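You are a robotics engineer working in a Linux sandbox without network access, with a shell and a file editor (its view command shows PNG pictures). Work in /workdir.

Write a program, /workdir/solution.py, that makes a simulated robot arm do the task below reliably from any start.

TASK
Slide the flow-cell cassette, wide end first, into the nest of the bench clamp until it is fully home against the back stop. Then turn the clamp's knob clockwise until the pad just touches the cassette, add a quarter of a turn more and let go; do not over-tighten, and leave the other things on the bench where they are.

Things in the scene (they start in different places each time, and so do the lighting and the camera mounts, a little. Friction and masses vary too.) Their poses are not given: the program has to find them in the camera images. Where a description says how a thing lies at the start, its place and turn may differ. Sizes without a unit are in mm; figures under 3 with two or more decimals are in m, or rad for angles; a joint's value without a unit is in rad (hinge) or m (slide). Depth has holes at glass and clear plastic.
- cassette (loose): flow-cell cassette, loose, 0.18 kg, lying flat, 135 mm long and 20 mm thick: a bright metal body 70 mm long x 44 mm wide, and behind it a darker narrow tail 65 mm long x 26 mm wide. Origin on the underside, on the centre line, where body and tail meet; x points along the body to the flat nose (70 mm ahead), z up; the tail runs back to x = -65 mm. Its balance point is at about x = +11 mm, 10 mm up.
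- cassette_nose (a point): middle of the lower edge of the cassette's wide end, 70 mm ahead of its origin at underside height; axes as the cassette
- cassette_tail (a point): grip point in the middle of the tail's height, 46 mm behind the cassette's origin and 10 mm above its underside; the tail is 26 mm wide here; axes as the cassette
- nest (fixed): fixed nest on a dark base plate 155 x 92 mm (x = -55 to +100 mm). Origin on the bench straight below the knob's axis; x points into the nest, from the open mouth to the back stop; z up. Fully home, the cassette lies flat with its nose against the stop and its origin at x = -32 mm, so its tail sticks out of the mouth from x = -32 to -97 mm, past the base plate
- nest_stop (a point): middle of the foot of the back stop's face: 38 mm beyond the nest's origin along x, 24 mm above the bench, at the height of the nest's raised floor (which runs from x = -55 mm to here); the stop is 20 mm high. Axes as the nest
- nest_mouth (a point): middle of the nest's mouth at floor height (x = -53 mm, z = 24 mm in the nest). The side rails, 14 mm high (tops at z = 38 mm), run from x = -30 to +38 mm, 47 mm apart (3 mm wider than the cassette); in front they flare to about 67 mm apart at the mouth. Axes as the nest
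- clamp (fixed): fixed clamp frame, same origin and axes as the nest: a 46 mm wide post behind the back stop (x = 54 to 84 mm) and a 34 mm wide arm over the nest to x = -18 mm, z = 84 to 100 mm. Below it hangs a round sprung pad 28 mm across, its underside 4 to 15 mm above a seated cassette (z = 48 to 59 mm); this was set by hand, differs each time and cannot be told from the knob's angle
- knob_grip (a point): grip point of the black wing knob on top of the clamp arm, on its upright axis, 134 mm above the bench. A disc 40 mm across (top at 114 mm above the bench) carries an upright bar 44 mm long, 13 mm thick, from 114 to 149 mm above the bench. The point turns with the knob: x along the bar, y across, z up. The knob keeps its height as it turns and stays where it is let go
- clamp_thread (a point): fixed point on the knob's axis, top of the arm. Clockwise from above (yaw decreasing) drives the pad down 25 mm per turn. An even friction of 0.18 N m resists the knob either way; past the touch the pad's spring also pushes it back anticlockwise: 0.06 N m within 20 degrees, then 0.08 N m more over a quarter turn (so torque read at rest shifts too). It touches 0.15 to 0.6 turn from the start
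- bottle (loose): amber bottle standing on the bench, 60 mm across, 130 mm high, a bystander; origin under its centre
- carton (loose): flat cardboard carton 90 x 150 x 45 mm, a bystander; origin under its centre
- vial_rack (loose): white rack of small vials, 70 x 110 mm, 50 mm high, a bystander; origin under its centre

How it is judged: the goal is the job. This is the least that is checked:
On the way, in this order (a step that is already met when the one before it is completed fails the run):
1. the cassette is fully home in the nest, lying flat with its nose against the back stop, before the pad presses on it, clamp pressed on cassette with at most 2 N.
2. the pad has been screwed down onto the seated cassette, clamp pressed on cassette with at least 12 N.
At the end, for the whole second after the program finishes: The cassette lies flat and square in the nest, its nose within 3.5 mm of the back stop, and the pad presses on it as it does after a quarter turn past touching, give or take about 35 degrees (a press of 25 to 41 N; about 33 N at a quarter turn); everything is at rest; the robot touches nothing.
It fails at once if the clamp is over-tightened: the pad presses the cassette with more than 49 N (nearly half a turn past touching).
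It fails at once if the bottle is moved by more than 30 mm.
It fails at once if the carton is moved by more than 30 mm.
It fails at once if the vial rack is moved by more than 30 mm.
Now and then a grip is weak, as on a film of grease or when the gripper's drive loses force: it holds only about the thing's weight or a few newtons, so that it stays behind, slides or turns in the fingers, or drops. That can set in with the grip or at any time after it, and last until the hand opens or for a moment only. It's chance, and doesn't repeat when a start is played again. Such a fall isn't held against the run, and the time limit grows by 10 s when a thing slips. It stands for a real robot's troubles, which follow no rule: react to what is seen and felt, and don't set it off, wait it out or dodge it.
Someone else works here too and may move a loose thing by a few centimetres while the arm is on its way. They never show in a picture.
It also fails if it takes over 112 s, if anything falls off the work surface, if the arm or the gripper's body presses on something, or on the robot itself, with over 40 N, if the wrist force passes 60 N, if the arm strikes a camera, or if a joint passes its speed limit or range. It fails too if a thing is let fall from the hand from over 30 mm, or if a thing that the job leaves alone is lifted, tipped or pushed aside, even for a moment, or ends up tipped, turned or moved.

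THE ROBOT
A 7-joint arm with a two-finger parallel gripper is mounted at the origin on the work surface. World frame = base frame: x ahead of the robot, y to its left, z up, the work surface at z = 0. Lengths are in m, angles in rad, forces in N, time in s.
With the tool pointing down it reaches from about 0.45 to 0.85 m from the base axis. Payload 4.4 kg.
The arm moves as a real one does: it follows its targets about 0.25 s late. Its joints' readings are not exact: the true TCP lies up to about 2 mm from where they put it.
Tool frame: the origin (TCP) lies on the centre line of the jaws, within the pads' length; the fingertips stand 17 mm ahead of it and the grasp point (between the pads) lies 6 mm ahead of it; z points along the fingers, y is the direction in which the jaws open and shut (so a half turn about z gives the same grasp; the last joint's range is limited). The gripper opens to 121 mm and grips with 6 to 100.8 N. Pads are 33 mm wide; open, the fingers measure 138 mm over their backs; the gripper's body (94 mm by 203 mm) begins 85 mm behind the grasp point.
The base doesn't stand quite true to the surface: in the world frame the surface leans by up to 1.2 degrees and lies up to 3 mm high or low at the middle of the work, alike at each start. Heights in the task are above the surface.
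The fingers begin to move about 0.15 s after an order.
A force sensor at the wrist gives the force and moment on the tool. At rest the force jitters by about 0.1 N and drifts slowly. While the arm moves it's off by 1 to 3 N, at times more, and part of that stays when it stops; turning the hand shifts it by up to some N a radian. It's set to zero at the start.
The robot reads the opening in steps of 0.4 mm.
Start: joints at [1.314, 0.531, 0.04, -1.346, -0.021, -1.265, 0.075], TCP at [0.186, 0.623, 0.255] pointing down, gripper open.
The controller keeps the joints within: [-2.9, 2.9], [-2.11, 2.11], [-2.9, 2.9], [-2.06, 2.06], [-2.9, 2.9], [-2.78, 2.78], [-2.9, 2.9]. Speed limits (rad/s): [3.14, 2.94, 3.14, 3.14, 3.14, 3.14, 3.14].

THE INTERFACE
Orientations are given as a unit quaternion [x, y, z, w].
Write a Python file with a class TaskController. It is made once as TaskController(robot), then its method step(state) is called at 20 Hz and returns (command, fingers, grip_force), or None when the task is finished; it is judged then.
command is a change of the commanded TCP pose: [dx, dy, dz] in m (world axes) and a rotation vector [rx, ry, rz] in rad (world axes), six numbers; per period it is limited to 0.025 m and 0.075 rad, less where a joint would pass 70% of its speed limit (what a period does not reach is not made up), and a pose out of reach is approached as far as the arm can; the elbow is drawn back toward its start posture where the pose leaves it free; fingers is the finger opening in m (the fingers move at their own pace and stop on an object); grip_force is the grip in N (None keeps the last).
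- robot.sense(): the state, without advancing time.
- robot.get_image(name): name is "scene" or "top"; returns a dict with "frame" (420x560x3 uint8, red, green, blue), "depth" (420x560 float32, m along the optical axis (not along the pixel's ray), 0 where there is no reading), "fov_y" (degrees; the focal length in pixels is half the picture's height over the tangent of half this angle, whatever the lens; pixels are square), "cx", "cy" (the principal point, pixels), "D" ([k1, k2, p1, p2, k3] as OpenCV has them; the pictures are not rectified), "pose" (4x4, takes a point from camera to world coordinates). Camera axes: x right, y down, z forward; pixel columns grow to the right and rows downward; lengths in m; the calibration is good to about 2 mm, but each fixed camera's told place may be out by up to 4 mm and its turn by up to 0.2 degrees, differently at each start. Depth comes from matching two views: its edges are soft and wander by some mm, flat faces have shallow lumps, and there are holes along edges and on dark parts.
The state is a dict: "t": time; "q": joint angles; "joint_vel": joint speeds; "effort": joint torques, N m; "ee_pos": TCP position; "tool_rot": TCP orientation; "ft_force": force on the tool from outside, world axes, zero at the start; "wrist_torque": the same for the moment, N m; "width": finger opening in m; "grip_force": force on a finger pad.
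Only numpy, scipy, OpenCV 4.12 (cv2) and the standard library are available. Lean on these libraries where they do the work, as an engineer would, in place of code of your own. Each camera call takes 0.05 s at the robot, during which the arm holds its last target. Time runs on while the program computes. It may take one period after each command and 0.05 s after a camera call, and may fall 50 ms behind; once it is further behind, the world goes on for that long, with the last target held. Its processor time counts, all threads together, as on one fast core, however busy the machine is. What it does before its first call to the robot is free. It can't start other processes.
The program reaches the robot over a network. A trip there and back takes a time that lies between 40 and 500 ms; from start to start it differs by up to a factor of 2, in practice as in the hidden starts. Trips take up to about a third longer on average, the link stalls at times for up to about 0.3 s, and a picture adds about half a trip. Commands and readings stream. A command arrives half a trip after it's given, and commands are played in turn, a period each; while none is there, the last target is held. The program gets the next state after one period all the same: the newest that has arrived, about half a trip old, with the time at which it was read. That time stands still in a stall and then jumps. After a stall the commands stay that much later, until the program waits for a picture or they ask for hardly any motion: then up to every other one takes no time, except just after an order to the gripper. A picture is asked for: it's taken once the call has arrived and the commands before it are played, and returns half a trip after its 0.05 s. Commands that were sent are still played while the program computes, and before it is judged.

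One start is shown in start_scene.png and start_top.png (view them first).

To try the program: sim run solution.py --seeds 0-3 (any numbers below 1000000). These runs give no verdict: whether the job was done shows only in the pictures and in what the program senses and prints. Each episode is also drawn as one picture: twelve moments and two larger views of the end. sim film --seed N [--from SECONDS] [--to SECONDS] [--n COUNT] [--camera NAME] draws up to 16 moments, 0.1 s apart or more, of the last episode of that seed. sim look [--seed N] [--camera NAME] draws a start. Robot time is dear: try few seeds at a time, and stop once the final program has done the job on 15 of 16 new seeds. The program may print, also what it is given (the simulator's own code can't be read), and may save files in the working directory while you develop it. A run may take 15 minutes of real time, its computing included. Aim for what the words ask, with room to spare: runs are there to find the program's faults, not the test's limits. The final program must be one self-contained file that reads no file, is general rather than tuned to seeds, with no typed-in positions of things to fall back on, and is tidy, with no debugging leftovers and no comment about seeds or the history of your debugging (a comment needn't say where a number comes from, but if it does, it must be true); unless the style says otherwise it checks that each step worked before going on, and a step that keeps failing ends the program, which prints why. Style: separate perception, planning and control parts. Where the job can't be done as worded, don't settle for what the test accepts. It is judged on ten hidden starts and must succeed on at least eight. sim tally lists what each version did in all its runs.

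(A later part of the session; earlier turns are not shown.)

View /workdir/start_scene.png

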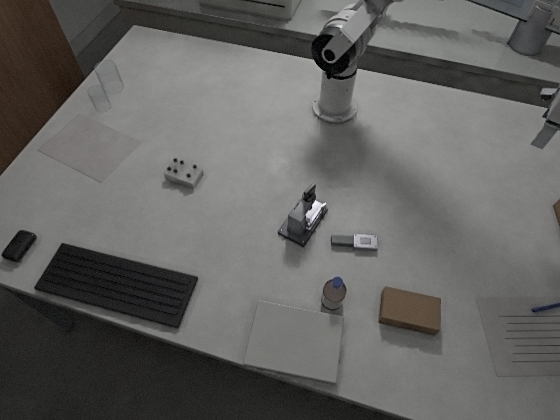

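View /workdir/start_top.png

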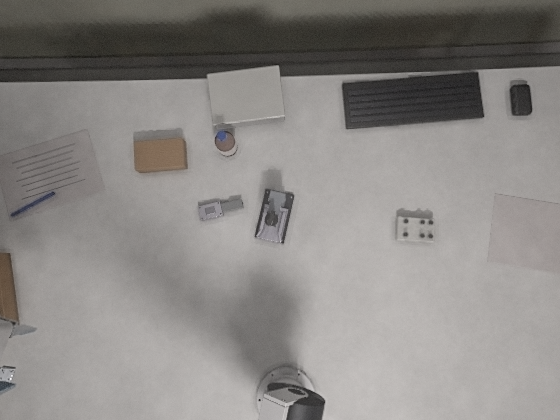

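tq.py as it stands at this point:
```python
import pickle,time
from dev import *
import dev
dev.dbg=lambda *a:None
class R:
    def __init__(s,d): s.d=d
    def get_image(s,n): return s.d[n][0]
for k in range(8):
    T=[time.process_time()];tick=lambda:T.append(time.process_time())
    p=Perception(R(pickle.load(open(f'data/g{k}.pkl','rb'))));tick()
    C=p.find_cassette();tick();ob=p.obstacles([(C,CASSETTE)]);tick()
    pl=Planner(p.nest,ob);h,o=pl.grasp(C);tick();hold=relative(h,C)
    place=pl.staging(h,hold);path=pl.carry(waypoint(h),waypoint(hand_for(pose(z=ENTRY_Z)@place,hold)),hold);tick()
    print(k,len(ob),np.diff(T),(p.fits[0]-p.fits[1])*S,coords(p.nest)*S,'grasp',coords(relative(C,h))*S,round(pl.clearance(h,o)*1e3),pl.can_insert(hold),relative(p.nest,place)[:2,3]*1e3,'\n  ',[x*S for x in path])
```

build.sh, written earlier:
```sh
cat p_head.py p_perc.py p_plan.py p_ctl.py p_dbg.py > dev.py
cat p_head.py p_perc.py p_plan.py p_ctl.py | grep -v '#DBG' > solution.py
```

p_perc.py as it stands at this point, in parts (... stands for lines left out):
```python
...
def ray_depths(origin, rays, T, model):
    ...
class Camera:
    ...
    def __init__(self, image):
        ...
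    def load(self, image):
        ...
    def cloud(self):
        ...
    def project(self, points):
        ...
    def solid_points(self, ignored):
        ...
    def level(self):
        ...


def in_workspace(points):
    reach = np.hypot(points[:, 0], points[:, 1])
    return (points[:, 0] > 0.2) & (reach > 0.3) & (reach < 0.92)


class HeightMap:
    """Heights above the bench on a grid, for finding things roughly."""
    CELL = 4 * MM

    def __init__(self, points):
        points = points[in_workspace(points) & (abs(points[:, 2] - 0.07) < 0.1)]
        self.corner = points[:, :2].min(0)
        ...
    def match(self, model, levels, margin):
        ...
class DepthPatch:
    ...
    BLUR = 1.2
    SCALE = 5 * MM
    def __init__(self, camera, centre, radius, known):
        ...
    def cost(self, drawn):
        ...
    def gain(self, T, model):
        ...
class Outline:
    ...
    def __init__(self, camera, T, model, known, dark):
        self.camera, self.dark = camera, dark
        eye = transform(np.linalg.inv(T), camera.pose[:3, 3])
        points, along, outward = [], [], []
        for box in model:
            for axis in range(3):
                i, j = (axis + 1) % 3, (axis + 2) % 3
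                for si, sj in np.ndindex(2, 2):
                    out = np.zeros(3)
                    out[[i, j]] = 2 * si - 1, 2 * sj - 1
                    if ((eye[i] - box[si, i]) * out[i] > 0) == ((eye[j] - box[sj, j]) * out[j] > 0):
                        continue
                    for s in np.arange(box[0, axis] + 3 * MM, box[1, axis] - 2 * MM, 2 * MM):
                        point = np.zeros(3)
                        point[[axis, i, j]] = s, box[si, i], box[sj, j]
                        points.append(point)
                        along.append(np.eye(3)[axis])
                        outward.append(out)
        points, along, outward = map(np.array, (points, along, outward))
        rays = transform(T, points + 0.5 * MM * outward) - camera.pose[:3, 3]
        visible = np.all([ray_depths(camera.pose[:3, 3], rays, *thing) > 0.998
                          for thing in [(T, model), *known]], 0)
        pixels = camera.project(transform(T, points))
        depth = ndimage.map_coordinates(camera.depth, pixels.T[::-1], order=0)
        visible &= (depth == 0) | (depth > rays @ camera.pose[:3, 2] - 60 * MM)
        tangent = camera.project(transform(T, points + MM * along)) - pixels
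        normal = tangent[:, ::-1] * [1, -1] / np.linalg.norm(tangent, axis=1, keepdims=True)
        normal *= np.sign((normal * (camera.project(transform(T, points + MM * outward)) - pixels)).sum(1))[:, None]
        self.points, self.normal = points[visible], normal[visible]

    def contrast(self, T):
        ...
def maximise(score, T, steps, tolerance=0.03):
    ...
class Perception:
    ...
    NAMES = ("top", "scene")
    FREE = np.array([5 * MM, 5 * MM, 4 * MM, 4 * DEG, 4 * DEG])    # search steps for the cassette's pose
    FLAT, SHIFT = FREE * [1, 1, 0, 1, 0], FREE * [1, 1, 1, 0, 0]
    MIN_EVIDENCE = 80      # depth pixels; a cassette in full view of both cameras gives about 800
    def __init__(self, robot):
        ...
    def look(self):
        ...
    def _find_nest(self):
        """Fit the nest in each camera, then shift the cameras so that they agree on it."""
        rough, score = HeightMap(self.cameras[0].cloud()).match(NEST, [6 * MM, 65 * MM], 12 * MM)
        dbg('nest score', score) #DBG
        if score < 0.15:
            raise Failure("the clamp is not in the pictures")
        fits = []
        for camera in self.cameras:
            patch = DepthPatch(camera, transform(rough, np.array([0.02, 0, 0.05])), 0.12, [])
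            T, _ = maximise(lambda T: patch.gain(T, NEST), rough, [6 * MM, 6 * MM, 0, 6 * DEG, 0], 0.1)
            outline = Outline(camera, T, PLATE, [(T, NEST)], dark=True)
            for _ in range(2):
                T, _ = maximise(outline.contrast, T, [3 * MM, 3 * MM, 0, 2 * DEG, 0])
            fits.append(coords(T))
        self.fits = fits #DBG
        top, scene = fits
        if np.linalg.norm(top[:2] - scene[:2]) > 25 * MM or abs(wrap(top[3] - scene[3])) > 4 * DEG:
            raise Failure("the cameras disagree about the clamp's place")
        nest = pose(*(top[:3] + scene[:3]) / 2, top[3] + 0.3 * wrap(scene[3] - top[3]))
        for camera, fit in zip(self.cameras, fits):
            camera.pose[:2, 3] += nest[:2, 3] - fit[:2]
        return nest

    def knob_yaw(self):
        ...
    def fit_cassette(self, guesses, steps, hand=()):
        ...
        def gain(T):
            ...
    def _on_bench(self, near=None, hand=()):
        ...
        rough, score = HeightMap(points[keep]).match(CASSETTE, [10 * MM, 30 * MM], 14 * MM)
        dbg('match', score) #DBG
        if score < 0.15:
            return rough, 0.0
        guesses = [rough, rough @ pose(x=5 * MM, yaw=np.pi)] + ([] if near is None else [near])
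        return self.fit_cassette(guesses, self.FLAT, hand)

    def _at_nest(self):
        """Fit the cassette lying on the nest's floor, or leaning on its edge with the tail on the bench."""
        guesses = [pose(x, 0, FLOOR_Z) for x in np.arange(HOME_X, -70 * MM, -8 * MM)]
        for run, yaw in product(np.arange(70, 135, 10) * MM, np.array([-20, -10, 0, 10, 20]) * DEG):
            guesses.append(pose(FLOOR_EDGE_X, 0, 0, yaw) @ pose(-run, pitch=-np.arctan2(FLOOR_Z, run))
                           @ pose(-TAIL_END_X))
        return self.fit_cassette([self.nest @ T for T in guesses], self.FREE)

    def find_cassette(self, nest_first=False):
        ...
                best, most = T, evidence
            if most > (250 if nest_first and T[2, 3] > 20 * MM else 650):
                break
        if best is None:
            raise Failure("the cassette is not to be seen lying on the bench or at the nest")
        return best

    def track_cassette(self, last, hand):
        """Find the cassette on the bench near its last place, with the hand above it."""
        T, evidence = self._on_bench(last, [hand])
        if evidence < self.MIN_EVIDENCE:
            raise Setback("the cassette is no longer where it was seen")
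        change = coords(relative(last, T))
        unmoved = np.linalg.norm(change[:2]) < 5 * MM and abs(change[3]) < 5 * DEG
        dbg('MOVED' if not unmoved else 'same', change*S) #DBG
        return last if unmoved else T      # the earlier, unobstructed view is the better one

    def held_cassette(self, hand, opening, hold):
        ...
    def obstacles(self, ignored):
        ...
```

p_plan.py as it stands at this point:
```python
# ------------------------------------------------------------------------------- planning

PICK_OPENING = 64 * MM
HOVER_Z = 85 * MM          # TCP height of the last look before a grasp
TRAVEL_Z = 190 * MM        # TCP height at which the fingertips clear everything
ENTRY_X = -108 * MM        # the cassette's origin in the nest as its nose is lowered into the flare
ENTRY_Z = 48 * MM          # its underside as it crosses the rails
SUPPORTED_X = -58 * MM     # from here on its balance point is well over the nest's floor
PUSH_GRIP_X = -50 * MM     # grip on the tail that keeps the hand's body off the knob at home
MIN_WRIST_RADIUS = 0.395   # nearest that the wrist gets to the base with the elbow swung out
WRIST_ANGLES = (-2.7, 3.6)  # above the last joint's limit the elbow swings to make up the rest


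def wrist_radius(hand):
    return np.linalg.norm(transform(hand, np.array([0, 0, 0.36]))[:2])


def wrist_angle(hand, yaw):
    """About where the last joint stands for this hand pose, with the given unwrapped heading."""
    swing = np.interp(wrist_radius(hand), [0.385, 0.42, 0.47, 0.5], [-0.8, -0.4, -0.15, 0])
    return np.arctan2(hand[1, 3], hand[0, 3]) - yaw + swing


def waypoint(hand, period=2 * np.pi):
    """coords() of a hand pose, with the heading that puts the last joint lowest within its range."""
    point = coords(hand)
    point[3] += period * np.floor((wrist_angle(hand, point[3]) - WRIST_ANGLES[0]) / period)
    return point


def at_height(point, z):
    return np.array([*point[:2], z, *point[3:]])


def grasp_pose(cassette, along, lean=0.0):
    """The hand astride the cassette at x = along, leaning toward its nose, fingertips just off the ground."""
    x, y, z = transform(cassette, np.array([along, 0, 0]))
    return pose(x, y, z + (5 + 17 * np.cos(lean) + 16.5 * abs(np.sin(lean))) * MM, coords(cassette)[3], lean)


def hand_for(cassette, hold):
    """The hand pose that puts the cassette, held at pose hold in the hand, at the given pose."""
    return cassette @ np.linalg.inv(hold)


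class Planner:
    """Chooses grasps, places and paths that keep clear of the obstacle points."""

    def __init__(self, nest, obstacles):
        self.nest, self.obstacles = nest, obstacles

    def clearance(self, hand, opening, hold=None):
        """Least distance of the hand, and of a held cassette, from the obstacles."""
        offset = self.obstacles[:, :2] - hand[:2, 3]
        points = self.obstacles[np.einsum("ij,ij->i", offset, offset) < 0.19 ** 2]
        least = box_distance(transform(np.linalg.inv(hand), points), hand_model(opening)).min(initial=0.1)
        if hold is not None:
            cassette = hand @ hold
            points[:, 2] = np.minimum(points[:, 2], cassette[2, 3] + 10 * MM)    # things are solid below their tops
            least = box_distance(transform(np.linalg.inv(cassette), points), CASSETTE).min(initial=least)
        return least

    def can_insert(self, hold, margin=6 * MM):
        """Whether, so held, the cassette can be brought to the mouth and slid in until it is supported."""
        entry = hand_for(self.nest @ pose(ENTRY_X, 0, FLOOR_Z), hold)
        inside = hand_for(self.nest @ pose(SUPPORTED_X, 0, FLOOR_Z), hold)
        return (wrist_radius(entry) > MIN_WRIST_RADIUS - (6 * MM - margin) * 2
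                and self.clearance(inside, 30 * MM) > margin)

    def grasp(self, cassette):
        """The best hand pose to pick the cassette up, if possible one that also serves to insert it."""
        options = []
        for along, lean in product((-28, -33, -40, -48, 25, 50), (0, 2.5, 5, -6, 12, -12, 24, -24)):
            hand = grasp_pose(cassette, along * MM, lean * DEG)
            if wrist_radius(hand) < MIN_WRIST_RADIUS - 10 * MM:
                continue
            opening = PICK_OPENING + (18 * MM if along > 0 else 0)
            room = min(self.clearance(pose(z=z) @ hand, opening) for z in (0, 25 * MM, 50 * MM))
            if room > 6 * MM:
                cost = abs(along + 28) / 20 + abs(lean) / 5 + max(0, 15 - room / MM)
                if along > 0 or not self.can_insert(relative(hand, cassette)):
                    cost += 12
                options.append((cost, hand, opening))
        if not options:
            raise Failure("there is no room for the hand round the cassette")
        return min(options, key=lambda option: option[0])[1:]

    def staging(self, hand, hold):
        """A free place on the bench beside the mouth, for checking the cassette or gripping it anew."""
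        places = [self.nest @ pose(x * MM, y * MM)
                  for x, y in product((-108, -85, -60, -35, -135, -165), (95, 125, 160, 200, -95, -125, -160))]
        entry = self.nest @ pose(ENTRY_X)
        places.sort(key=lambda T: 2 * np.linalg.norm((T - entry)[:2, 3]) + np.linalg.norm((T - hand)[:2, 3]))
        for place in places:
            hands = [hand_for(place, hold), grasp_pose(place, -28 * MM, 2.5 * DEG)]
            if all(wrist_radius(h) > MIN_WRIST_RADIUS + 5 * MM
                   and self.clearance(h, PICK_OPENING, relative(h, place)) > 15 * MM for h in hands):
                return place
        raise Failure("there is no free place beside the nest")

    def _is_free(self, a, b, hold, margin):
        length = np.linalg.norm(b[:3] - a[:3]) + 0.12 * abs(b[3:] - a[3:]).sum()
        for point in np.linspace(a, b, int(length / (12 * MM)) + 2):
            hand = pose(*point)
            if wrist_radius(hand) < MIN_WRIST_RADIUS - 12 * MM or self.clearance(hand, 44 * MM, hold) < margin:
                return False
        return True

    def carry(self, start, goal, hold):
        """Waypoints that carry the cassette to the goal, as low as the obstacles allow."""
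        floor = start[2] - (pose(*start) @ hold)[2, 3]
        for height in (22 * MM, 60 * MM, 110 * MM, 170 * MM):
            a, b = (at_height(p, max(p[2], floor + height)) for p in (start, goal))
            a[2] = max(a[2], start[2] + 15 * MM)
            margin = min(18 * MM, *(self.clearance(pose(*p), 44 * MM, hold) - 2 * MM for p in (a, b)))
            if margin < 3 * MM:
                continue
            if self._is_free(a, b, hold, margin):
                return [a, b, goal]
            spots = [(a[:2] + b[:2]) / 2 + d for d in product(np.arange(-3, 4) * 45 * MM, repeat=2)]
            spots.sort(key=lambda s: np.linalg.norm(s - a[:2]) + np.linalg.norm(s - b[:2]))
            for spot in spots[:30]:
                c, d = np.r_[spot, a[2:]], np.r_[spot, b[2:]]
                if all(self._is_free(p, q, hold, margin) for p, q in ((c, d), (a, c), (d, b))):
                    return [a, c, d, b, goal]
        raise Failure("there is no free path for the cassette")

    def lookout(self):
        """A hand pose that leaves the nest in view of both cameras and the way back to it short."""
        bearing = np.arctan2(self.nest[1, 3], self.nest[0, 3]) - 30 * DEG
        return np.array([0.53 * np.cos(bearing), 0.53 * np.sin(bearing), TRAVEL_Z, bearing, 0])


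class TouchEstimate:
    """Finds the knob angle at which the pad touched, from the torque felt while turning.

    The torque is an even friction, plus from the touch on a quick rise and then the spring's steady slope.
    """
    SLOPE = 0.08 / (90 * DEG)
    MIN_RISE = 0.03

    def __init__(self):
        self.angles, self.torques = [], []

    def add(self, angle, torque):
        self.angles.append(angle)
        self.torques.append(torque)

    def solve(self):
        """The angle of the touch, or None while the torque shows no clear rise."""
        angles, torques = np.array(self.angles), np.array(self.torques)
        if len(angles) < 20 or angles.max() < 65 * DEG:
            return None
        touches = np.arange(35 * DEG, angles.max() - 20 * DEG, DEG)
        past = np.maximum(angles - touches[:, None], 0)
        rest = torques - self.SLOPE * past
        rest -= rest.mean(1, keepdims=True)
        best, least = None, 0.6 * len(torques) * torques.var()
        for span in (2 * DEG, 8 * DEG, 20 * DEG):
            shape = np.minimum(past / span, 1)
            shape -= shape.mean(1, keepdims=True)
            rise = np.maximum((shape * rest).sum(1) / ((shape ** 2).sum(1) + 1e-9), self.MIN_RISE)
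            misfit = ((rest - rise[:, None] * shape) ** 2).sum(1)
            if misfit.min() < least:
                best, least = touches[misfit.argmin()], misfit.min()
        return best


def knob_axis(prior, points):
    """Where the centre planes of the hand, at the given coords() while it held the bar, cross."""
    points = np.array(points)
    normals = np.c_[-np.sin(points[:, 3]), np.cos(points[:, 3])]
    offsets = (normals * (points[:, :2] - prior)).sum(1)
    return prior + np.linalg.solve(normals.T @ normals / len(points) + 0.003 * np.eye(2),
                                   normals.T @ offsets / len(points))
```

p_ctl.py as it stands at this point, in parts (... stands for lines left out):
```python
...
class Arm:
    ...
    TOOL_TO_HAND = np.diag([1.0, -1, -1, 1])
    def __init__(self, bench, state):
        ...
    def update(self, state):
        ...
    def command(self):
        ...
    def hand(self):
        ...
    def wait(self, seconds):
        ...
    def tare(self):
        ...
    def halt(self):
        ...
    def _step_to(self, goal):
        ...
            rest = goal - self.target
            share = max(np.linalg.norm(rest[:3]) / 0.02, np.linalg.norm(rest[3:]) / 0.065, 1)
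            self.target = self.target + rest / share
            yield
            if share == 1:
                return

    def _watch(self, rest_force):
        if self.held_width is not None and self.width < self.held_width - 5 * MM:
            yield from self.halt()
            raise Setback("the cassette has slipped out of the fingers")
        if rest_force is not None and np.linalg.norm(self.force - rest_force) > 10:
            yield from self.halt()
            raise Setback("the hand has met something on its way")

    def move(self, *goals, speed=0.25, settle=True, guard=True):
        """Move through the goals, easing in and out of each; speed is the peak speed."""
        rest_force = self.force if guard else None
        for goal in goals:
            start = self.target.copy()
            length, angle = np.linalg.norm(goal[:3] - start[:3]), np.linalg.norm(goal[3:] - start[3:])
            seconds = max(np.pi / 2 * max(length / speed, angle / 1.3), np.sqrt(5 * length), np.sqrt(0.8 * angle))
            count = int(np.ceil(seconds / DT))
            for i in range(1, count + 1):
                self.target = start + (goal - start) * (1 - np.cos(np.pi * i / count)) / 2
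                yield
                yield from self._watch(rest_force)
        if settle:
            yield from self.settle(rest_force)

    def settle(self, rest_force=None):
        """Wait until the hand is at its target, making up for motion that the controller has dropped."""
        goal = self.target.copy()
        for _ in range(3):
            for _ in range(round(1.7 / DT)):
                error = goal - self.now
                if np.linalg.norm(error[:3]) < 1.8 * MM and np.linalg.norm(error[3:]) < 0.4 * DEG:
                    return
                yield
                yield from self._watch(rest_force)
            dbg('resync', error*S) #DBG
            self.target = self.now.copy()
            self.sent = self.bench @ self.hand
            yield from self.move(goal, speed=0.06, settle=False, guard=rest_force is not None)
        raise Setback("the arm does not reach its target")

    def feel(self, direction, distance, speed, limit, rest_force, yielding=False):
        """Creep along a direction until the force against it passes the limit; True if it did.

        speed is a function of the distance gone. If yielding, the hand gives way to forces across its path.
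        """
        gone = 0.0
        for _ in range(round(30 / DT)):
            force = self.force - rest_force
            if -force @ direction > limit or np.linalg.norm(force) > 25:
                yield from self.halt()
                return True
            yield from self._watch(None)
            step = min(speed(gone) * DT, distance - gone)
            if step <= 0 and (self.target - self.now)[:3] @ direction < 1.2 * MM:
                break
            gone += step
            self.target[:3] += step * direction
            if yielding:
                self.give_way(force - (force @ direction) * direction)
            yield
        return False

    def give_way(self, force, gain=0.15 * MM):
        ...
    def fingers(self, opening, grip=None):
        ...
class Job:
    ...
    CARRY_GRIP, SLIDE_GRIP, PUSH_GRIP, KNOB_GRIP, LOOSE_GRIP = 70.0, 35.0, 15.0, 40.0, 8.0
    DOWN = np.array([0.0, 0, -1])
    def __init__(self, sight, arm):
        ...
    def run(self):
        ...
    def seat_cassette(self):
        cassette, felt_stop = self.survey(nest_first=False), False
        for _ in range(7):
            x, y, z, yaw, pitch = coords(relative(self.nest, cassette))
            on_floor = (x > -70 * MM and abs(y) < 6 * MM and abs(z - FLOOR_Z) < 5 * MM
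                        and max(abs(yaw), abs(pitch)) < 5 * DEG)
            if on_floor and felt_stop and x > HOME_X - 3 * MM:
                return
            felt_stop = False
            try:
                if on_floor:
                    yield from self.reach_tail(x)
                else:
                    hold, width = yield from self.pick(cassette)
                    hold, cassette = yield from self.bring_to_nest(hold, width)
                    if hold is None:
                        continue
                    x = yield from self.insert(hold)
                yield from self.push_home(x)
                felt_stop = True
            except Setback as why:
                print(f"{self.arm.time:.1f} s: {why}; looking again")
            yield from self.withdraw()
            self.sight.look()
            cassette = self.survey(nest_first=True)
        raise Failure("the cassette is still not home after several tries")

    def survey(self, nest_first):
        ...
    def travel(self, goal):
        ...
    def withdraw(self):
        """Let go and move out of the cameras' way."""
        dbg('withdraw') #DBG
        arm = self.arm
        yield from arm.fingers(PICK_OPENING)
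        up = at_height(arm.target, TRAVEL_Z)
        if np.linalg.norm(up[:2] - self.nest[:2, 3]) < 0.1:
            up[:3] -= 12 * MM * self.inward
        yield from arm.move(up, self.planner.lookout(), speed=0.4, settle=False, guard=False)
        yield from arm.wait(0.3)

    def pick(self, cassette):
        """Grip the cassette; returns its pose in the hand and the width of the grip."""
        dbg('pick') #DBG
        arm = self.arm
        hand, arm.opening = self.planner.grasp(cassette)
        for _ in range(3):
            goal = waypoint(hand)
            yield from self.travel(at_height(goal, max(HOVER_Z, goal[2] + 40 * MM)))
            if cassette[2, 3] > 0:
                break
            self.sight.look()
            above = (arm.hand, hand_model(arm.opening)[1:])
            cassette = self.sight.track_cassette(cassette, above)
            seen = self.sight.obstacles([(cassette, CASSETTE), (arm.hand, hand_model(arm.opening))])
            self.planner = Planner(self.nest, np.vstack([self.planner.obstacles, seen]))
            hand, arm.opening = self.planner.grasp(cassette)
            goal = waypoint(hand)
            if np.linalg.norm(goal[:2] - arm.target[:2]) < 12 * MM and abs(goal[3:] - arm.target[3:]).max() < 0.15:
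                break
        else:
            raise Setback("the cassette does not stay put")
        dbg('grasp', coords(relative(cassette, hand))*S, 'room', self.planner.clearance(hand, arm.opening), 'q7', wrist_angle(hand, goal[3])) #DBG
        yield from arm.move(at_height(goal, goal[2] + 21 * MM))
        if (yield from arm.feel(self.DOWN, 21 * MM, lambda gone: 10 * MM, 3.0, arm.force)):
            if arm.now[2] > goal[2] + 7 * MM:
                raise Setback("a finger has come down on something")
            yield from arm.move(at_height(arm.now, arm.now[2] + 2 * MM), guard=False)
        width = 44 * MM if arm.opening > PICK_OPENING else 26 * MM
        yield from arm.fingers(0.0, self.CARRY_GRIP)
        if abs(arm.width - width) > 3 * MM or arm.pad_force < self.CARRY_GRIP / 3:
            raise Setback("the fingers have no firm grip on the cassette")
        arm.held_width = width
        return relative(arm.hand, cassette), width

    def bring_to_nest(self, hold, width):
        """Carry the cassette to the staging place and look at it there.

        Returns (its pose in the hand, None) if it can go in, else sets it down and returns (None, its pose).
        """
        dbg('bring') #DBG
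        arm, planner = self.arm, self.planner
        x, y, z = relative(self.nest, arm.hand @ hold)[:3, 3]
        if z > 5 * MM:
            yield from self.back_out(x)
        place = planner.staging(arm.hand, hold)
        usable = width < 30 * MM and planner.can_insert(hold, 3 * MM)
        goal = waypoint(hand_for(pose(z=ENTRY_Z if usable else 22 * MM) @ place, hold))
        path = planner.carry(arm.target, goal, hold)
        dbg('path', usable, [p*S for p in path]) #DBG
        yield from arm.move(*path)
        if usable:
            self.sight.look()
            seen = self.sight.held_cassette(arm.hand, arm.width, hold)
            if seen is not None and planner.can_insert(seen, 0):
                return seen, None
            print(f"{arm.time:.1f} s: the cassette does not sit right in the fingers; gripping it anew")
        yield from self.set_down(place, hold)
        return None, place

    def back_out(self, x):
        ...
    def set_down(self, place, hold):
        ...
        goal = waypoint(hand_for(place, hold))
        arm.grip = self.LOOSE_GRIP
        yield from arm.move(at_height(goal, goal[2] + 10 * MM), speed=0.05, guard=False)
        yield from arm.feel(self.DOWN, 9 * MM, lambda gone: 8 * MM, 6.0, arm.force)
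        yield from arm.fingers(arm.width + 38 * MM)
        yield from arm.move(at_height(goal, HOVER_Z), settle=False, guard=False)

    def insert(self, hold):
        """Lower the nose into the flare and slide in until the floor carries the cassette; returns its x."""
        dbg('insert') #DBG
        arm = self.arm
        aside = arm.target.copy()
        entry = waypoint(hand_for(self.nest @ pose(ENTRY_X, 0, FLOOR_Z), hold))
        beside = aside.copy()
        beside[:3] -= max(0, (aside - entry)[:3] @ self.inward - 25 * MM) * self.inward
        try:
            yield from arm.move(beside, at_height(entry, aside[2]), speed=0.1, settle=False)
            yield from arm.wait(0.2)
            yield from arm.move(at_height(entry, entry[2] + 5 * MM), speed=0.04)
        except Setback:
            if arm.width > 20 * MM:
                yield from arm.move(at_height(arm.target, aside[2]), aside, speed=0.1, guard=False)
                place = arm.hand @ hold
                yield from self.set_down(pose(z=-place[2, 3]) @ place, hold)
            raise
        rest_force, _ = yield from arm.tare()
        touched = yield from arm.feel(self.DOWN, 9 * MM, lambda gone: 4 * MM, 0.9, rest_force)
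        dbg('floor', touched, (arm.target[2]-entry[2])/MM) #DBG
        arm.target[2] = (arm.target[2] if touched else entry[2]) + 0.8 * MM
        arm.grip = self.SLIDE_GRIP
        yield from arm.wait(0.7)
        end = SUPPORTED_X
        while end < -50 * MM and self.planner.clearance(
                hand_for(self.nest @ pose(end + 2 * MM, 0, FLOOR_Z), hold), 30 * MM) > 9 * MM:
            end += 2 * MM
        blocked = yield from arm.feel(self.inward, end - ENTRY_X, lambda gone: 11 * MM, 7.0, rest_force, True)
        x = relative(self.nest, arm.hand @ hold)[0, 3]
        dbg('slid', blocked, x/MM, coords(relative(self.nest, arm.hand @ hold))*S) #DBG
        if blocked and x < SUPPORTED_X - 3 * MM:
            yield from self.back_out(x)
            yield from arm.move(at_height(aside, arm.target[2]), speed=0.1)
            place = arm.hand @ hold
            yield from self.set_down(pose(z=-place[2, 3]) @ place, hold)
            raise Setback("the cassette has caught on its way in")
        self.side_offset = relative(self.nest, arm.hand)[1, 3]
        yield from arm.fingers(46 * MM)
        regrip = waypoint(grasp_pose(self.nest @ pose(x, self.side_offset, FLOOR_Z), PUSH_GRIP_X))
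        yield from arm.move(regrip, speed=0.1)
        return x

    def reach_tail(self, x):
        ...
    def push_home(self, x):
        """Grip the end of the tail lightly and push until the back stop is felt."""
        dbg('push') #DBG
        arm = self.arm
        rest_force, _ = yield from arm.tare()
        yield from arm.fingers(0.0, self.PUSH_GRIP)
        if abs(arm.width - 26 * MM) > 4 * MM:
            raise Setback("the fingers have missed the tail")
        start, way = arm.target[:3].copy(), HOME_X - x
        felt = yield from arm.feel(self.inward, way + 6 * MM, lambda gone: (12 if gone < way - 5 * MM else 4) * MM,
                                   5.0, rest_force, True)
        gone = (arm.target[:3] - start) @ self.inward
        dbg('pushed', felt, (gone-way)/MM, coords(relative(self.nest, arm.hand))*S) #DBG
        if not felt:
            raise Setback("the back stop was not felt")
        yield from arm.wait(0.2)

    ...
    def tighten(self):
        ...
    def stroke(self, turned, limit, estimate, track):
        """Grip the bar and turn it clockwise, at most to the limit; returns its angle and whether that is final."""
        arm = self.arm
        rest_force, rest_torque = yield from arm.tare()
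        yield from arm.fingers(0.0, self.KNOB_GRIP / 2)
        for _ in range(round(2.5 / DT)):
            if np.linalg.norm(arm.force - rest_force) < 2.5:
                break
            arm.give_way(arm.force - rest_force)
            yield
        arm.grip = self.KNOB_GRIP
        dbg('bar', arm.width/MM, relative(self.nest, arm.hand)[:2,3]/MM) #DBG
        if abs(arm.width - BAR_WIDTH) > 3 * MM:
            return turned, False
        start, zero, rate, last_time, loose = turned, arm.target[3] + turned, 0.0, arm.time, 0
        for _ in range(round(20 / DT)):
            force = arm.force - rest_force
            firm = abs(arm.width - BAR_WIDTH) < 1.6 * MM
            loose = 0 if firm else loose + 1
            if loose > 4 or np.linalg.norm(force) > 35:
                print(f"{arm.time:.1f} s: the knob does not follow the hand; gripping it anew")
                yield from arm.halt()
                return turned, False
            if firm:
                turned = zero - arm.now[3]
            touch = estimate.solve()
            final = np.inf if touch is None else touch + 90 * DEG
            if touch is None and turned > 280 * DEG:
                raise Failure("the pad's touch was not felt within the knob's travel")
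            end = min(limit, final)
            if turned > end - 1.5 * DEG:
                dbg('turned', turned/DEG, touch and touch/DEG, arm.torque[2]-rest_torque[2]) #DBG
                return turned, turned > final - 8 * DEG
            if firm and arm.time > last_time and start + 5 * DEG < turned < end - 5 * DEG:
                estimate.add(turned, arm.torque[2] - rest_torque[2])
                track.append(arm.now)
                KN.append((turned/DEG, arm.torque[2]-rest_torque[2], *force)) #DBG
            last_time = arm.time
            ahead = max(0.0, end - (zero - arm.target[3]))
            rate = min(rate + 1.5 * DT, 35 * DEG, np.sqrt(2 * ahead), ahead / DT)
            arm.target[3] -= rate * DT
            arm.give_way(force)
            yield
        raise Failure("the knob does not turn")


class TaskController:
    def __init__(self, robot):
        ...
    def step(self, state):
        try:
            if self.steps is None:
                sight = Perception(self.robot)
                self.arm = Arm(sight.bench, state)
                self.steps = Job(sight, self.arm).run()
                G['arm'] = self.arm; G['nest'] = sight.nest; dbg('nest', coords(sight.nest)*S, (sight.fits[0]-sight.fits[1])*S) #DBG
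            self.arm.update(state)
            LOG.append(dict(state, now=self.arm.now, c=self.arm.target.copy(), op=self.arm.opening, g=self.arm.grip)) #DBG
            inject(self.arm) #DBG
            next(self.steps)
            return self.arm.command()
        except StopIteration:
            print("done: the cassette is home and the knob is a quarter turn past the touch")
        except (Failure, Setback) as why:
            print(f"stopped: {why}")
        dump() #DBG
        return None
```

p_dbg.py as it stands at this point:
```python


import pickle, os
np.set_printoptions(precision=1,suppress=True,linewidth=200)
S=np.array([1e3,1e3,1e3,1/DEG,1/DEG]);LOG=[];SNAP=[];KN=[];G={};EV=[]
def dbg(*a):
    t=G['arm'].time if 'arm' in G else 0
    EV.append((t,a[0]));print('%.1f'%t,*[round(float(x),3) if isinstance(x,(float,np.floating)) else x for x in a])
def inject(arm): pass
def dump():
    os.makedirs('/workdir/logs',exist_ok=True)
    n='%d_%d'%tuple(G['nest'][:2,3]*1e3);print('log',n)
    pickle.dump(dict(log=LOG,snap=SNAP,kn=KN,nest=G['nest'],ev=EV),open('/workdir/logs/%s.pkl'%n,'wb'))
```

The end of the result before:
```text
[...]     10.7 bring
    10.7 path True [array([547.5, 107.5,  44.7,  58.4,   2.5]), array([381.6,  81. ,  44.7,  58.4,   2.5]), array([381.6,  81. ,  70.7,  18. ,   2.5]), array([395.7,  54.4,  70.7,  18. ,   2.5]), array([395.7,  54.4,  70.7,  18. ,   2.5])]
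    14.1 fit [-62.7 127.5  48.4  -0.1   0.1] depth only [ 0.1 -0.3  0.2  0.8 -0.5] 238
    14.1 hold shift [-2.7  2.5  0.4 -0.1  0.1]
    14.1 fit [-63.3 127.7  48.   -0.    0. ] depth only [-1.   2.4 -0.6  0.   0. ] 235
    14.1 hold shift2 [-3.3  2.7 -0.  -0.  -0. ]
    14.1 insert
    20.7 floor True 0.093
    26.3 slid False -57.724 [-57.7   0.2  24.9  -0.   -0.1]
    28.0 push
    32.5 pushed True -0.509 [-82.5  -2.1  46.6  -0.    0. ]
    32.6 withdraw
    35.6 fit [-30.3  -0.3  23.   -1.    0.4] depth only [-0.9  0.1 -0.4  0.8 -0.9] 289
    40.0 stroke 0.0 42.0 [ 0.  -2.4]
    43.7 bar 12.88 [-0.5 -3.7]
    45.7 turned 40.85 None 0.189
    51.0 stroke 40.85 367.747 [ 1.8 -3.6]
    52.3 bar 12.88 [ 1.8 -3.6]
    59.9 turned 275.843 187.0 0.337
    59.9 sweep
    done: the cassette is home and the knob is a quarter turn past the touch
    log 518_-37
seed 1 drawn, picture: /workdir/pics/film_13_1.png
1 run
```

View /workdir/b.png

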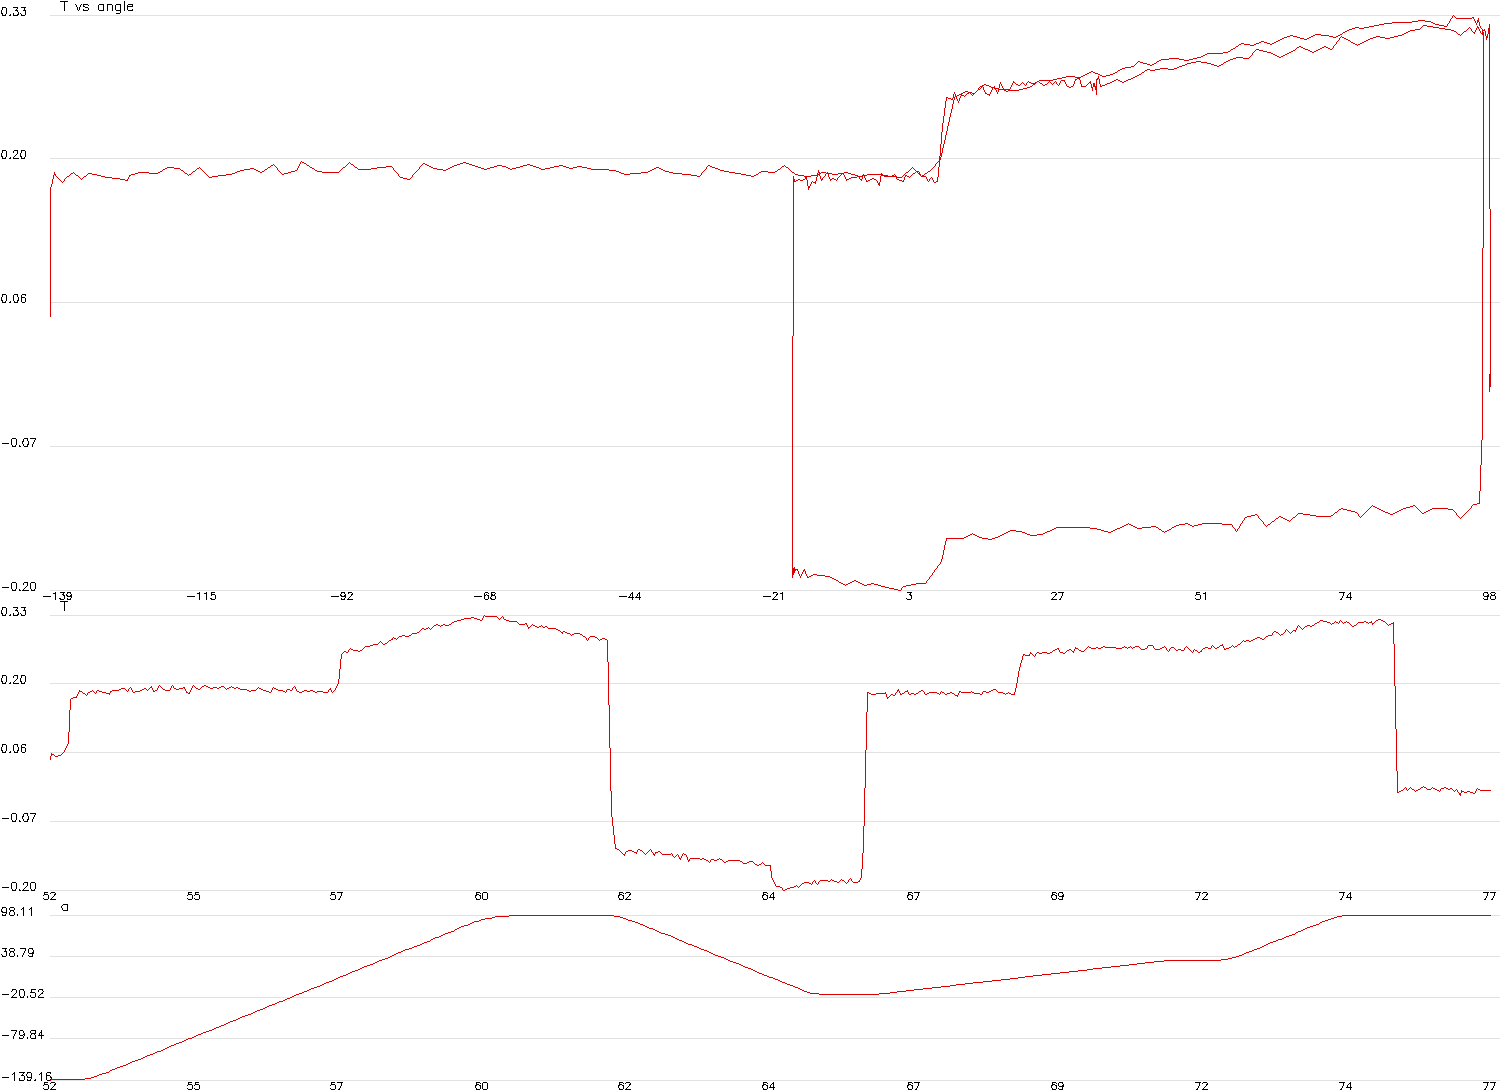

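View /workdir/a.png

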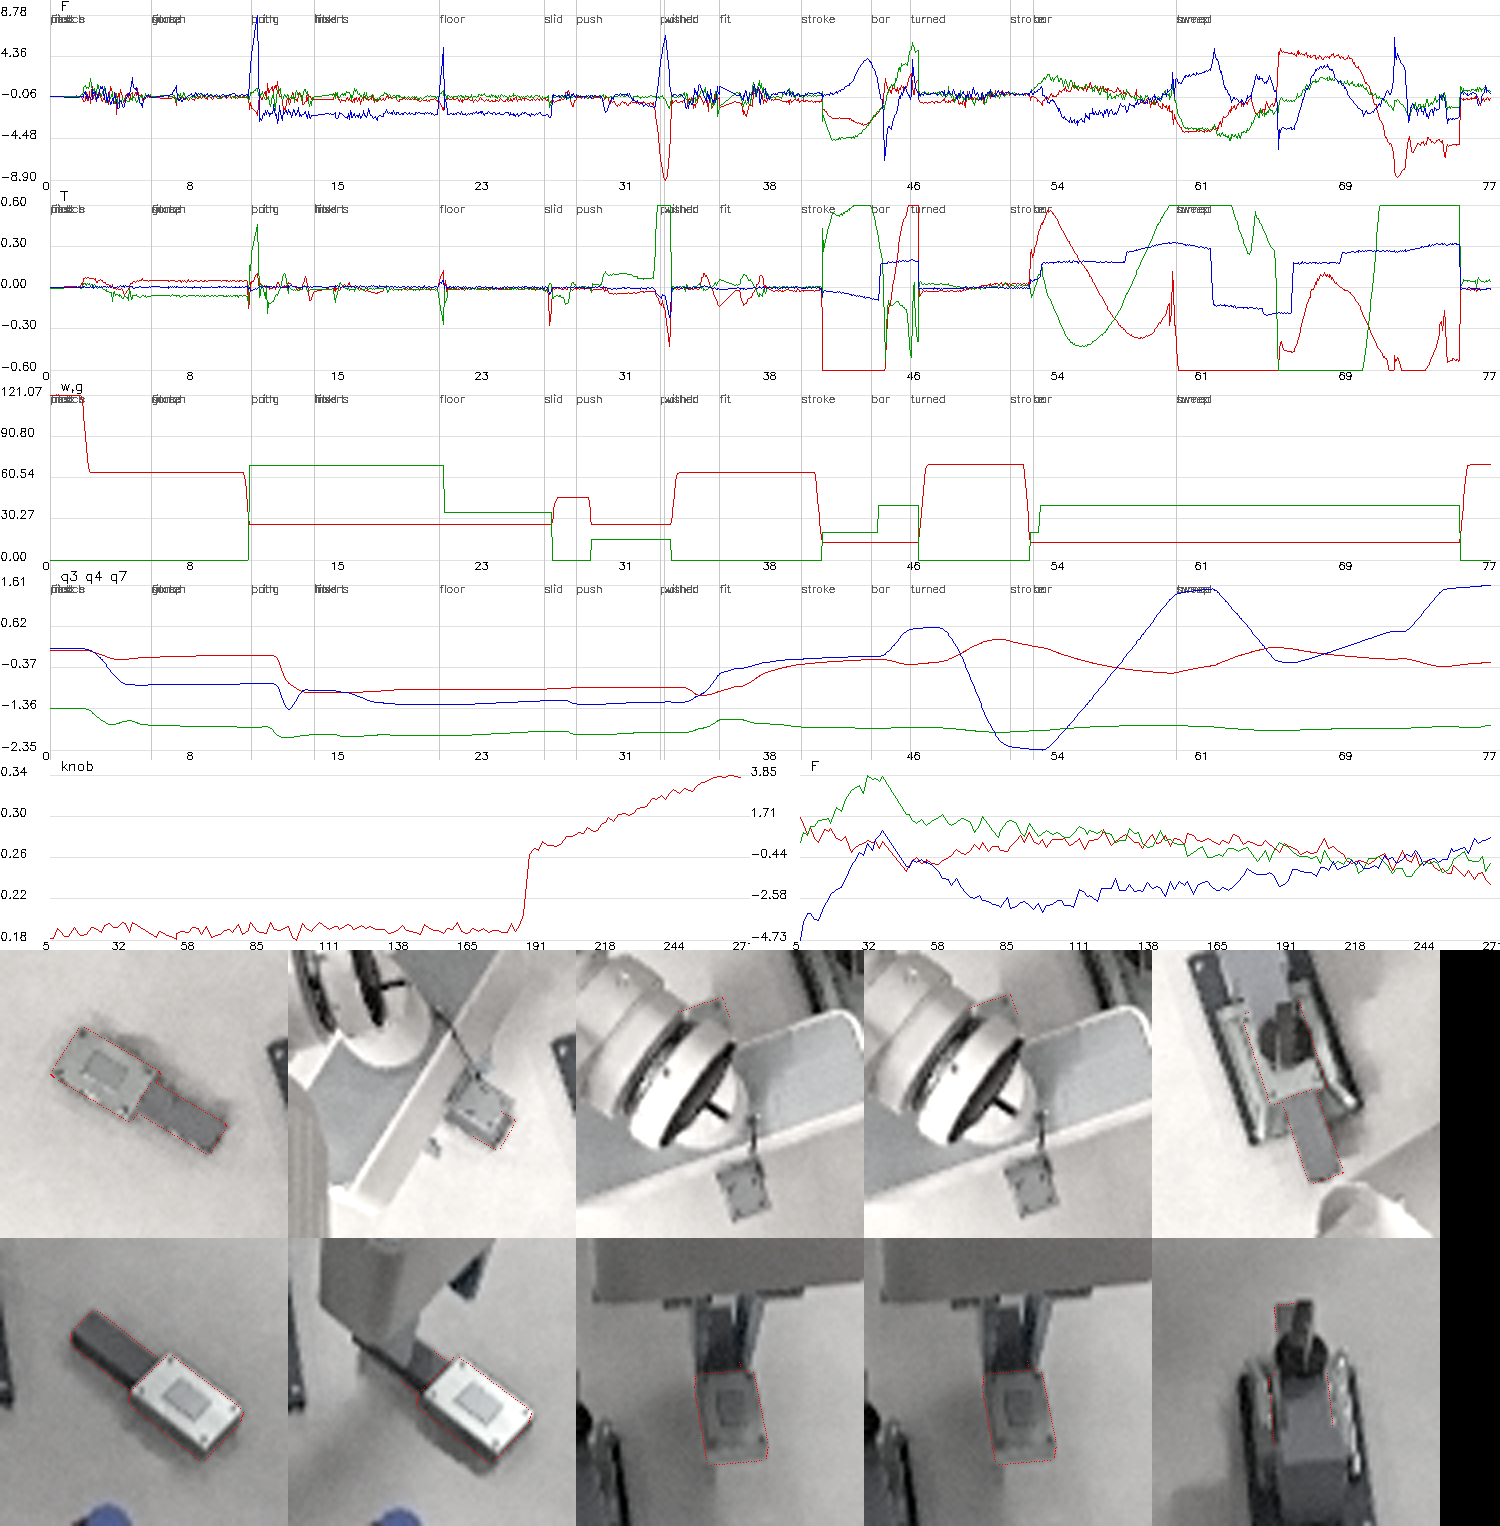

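```bash
cd /workdir; python3 - <<'E'
def sub(f,*pairs):
    s=open(f).read()
    for a,b in pairs:
        assert a in s,a
        s=s.replace(a,b)
    open(f,'w').write(s)
def cut(f,a,b,new):
    s=open(f).read();i=s.index(a);j=s.index(b,i);open(f,'w').write(s[:i]+new+s[j:])
sub('p_perc.py',('''dark=True)
''','''dark=True)
            outline.keep(outline.points[:, 0] > FLOOR_EDGE_X + MM)     # at the mouth the plate is only a thin line
'''),('''        self.points, self.normal = points[visible], normal[visible]
''','''        self.points, self.normal = points, normal
        self.keep(visible)

    def keep(self, which):
        self.points, self.normal = self.points[which], self.normal[which]
'''))
cut('p_perc.py','    def _at_nest','    def track_cassette','''    def _on_floor(self):
        guesses = [self.nest @ pose(x, 0, FLOOR_Z) for x in np.arange(HOME_X, -70 * MM, -8 * MM)]
        return self.fit_cassette(guesses, self.FREE)

    def _leaning(self):
        """Fit the cassette with its tail on the bench and its body on the edge of the nest."""
        guesses = [self.nest @ pose(FLOOR_EDGE_X, y * MM, 0, yaw * DEG)
                   @ pose(-run * MM, pitch=-np.arctan2(FLOOR_Z, run * MM)) @ pose(-TAIL_END_X)
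                   for run, y, yaw in product((75, 95, 115, 130), (-40, -20, 0, 20, 40), (-15, 0, 15))]
        return self.fit_cassette(guesses, self.FREE)

    def find_cassette(self, nest_first=False):
        """Search the whole scene for the cassette; the arm must be out of the way."""
        searches = [self._on_bench, self._on_floor, self._leaning]
        if nest_first:
            searches[:2] = searches[1::-1]
        best, most = None, self.MIN_EVIDENCE
        for search in searches:
            T, evidence = search()
            if evidence > most:
                best, most = T, evidence
            if evidence > (250 if lies_in_nest(self.nest, T) else 700):
                break
        if best is None:
            raise Failure("the cassette is not to be seen lying on the bench or at the nest")
        return best

''')
sub('p_perc.py',('''class HeightMap:''','''def lies_in_nest(nest, cassette):
    """Whether the cassette lies flat on the nest's floor between the rails."""
    x, y, z, yaw, pitch = coords(relative(nest, cassette))
    return x > -70 * MM and abs(y) < 6 * MM and abs(z - FLOOR_Z) < 5 * MM and max(abs(yaw), abs(pitch)) < 5 * DEG


class HeightMap:'''))
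cut('p_plan.py','    def lookout','class TouchEstimate','''
''')
sub('p_plan.py',('''def grasp_pose(''','''def lookout(point):
    """A waypoint from which the arm hides nothing near the given one; the elbow swings out to the left too."""
    bearing = np.arctan2(point[1], point[0]) + 30 * DEG
    return np.array([0.55 * np.cos(bearing), 0.55 * np.sin(bearing), TRAVEL_Z, np.clip(point[3], -1, 1.5), 0])


def grasp_pose('''))
sub('p_ctl.py',
('''    def _watch(self, rest_force):''','''    def _watch(self, force_limit=np.inf):'''),
('''rest_force is not None and np.linalg.norm(self.force - rest_force) > 10:''','''np.linalg.norm(self.force) > force_limit:'''),
('''        rest_force = self.force if guard else None
''','''        force_limit = max(12, np.linalg.norm(self.force) + 8) if guard else np.inf
'''),
('self._watch(rest_force)','self._watch(force_limit)'),('self.settle(rest_force)','self._settle(force_limit)'),
('def settle(self, rest_force=None)','def _settle(self, force_limit)'),('guard=rest_force is not None','guard=force_limit < np.inf'),('_watch(None)','_watch()'),
('''            x, y, z, yaw, pitch = coords(relative(self.nest, cassette))
            on_floor = (x > -70 * MM and abs(y) < 6 * MM and abs(z - FLOOR_Z) < 5 * MM
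                        and max(abs(yaw), abs(pitch)) < 5 * DEG)
''','''            x, on_floor = relative(self.nest, cassette)[0, 3], lies_in_nest(self.nest, cassette)
'''),("HOME_X - 3 * MM","HOME_X - 2.5 * MM"),
('self.planner.lookout()','lookout(up)'),
('''        yield from arm.fingers(PICK_OPENING)
        up =''','''        if arm.held_width is not None and arm.width > 20 * MM:
            arm.grip, arm.held_width = self.LOOSE_GRIP, None
            yield from arm.feel(self.DOWN, max(arm.target[2] - 27 * MM, 0), lambda gone: 20 * MM, 5.0, arm.force)
        yield from arm.fingers(max(PICK_OPENING, arm.width + 20 * MM))
        up ='''),
('''        width = 44 * MM if''','''        yield from arm.wait(0.2)
        width = 44 * MM if'''),
('''        for _ in range(round(2.5 / DT)):
            if np.linalg.norm(arm.force - rest_force) < 2.5:
                break
            arm.give_way(arm.force - rest_force)
            yield
        arm.grip = self.KNOB_GRIP
''','''        arm.target[:2] = arm.now[:2]       # the closing fingers have drawn the hand onto the bar
        arm.grip = self.KNOB_GRIP
        yield from arm.wait(0.3)
'''),
('entry[2] + 5 * MM), speed=0.04','entry[2] + 4.5 * MM), speed=0.05'),
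)
cut('p_ctl.py','        except Setback:\n            if arm.width > 20','        rest_force, _ = yield from arm.tare()\n        touched','''        except Setback:
            if arm.width > 20 * MM:
                yield from self.put_aside(aside, hold)
            raise
''')
cut('p_ctl.py','            yield from self.back_out(x)\n            yield from arm.move(at_height(aside','            raise Setback("the cassette has caught','''            yield from self.back_out(x)
            yield from self.put_aside(aside, hold)
''')
sub('p_ctl.py',('''    def insert(self''','''    def put_aside(self, aside, hold):
        """Take the cassette back from the mouth to the staging waypoint and lay it down there."""
        height = max(aside[2], self.arm.target[2])
        yield from self.arm.move(at_height(self.arm.target, height), self.level_with_mouth(aside, height),
                                 at_height(aside, height), speed=0.1, settle=False, guard=False)
        place = pose(*aside) @ hold
        yield from self.set_down(pose(z=-place[2, 3]) @ place, hold)

    def level_with_mouth(self, aside, height):
        """The staging waypoint, drawn back far enough for the nose to pass in front of the pad."""
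        point = at_height(aside, height)
        point[:3] -= max(0, relative(self.nest, pose(*aside))[0, 3] + 110 * MM) * self.inward
        return point

    def insert(self'''),
('''        beside = aside.copy()
        beside[:3] -= max(0, (aside - entry)[:3] @ self.inward - 25 * MM) * self.inward
''',''),('arm.move(beside, at_height(entry, aside[2]), speed=0.1, settle=False)','arm.move(self.level_with_mouth(aside, aside[2]), at_height(entry, aside[2]),\n                                speed=0.1, settle=False)'),
("            return self.arm.command()\n","            return inject(self.arm, self.arm.command()) #DBG\n            return self.arm.command()\n"),("            inject(self.arm) #DBG\n",""))
sub('p_dbg.py',("def inject(arm): pass","def inject(arm,c): return c"))
E
sh build.sh; python3 tq.py | grep grasp | cut -c1-120; sim run dev.py --seeds 3-5 | grep -v ' fit \| match '
```

```text
0 2935 [1.  0.7 0.  0.  0. ] [ 8.   1.   0.  -0.1  0. ] [ 643.3 -201.8    0.   -19.2    0. ] grasp [-28.   0.  22.  -0. 
1 2833 [0.9 0.6 0.  0.  0. ] [ 8.9 -2.8  0.  -0.2  0. ] [ 651.4 -173.3    0.   -16.1    0. ] grasp [-28.   0.  22.  -0. 
2 3050 [0.9 0.7 0.  0.  0. ] [-2.   5.9  0.   0.2  0. ] [518.5 -37.2   0.   18.    0. ] grasp [-28.    0.   22.7  -0.   
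3 2965 [0.9 0.6 0.  0.  0. ] [-1.3 -2.1  0.  -0.2  0. ] [ 534.9 -132.6    0.     3.5    0. ] grasp [-28.   0.  22.   0. 
4 3143 [0.9 0.7 0.  0.  0. ] [-0.1 -1.5  0.  -0.7  0. ] [ 644.  -152.     0.   -16.7    0. ] grasp [-28.  -0.  22.   0. 
5 3010 [0.9 0.7 0.  0.  0. ] [-2.9 -1.9  0.  -0.1  0. ] [ 622.5 -136.3    0.    -4.8    0. ] grasp [-28.   0.  22.  -0. 
6 2930 [0.9 0.7 0.  0.  0. ] [ 1.6 -2.2  0.  -0.2  0. ] [559.7 -10.6   0.  -11.    0. ] grasp [25.  0. 22. -0. -0.] 25 F
7 2946 [0.9 0.6 0.  0.  0. ] [-2.1  2.2  0.  -0.5  0. ] [ 631.4 -142.6    0.    -8.4    0. ] grasp [-28.   0.  22.  -0. 
seed 3: ran (76.34 s, 1.32 s of it while the program computed)
  peaks (forces smoothed over 0.04 s; joint_speed as a share of its limit): {'wrist_N': 13.29, 'joint_speed': 0.57}; upsets: ['cassette was moved 25 mm at 3.0 s']
  printed:
    0.0 nest score 0.523
    0.0 nest [ 534.9 -132.6    0.     3.5    0. ] [-1.3 -2.1  0.  -0.2  0. ]
    0.0 pick
    5.1 MOVED [ 16.5 -19.7   0.    0.8  -0. ]
    6.9 same [-0.3  2.4  0.   2.3 -0. ]
    6.9 grasp [-28.   0.  22.   0.  -0.] room 0.1 q7 -2.406
    12.8 bring
    12.8 path True [array([445. , 279.5,  44. , 170. ,   0. ]), array([416.3, -44.7,  70. ,   3.5,  -0. ]), array([416.3, -44.7,  70. ,   3.5,  -0. ])]
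    17.4 hold shift [-1.8 -3.4 -4.   0.9  7.4]
    17.4 s: the cassette does not sit right in the fingers; gripping it anew
    17.4 set down
    22.7 pick
    23.3 same [ 2.7 -1.9  0.   0.9 -0. ]
    23.3 grasp [-28.  -0.  22.  -0.  -0.] room 0.042 q7 -0.584
    29.2 bring
    29.2 path True [array([416.3, -44.7,  44. ,   3.5,   0. ]), array([416.3, -44.7,  70. ,   3.5,  -0. ]), array([416.3, -44.7,  70. ,   3.5,  -0. ])]
    30.5 hold shift [-2.3 -2.7  0.2  0.3  0.3]
    30.5 hold shift2 [-2.6 -2.7 -0.9 -0.  -0. ]
    30.5 insert
    36.1 floor True 0.557
    42.1 slid False -53.766 [-53.8   0.3  25.6  -0.   -0.1]
    43.8 push
    47.0 pushed True -4.388 [-86.4   3.6  46.7   0.    0. ]
    47.2 withdraw
    54.8 stroke 0.0 42.0 [0. 3.]
    56.3 bar 12.88 [-0.2  2.5]
    58.3 turned 40.606 None 0.179
    63.6 stroke 40.606 356.04 [0.9 2. ]
    65.1 bar 12.88 [1.3 2.5]
    72.4 turned 259.632 171.0 0.336
    done: the cassette is home and the knob is a quarter turn past the touch
    log 534_-132
seed 4: ran (61.23 s, 1.17 s of it while the program computed)
  peaks (forces smoothed over 0.04 s; joint_speed as a share of its limit): {'wrist_N': 11.88, 'joint_speed': 0.37}
  printed:
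    0.0 nest score 0.433
    0.0 nest [ 644.  -152.     0.   -16.7    0. ] [-0.1 -1.5  0.  -0.7  0. ]
    0.0 pick
    5.0 same [ 0.5  0.1  0.  -1.  -0. ]
    5.0 grasp [-28.  -0.  22.   0.  -0.] room 0.1 q7 -0.017
    10.9 bring
    10.9 path True [array([488.8, 299.8,  44. ,  32.5,   0. ]), array([515.2, -14.2,  70. , -16.7,  -0. ]), array([515.2, -14.2,  70. , -16.7,  -0. ])]
    13.9 hold shift [ 0.4 -2.9  2.1  0.4  2.4]
    13.9 hold shift2 [ 1.  -2.5  1.1  0.  -0. ]
    13.9 insert
    19.7 floor True 0.362
    25.9 slid False -51.846 [-51.8   0.3  25.2  -0.   -0.1]
    27.6 push
    31.9 pushed True 0.475 [-81.5   3.2  46.8  -0.    0. ]
    32.1 withdraw
    40.4 stroke 0.0 42.0 [0.  2.8]
    42.0 bar 12.88 [0.5 3. ]
    44.2 turned 40.819 None 0.192
    49.7 stroke 40.819 340.441 [2.9 2.3]
    51.3 bar 12.88 [3.3 2.8]
    57.3 turned 214.789 126.0 0.333
    done: the cassette is home and the knob is a quarter turn past the touch
    log 644_-151
seed 5: ran (58.43 s, 1.05 s of it while the program computed)
  peaks (forces smoothed over 0.04 s; joint_speed as a share of its limit): {'wrist_N': 12.7, 'joint_speed': 0.37}
  printed:
    0.0 nest score 0.452
    0.0 nest [ 631.4 -142.6    0.    -8.4    0. ] [-2.1  2.2  0.  -0.5  0. ]
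    0.0 pick
    6.0 same [ 0.6  0.1  0.   0.8 -0. ]
    6.0 grasp [-28.   0.  22.  -0.  -0.] room 0.072 q7 -0.414
    11.8 bring
    11.8 path True [array([568.6,  48.6,  44. ,  28.6,   0. ]), array([510.7, -28.8,  70. ,  -8.4,  -0. ]), array([510.7, -28.8,  70. ,  -8.4,  -0. ])]
    13.7 hold shift [ 0.7 -1.3  0.7 -1.9 -1.7]
    13.7 hold shift2 [-2.6 -3.   1.8 -0.  -0. ]
    13.7 insert
    19.5 floor True -0.057
    25.5 slid False -53.74 [-53.7  -0.6  24.8   0.   -0.1]
    27.2 push
    30.9 pushed True -2.8 [-84.8   2.8  46.7  -0.    0.1]
    31.1 withdraw
    39.2 stroke 0.0 42.0 [0.  2.5]
    40.6 bar 12.88 [-0.2  1.6]
    42.6 turned 40.71 None 0.184
    47.9 stroke 40.71 363.933 [2.1 1.4]
    49.4 bar 12.88 [2.2 2. ]
    54.3 turned 178.517 89.0 0.363
    done: the cassette is home and the knob is a quarter turn past the touch
    log 631_-142
seed 3 drawn, picture: /workdir/pics/film_16_3.png
seed 4 drawn, picture: /workdir/pics/film_16_4.png
seed 5 drawn, picture: /workdir/pics/film_16_5.png
3 run
```

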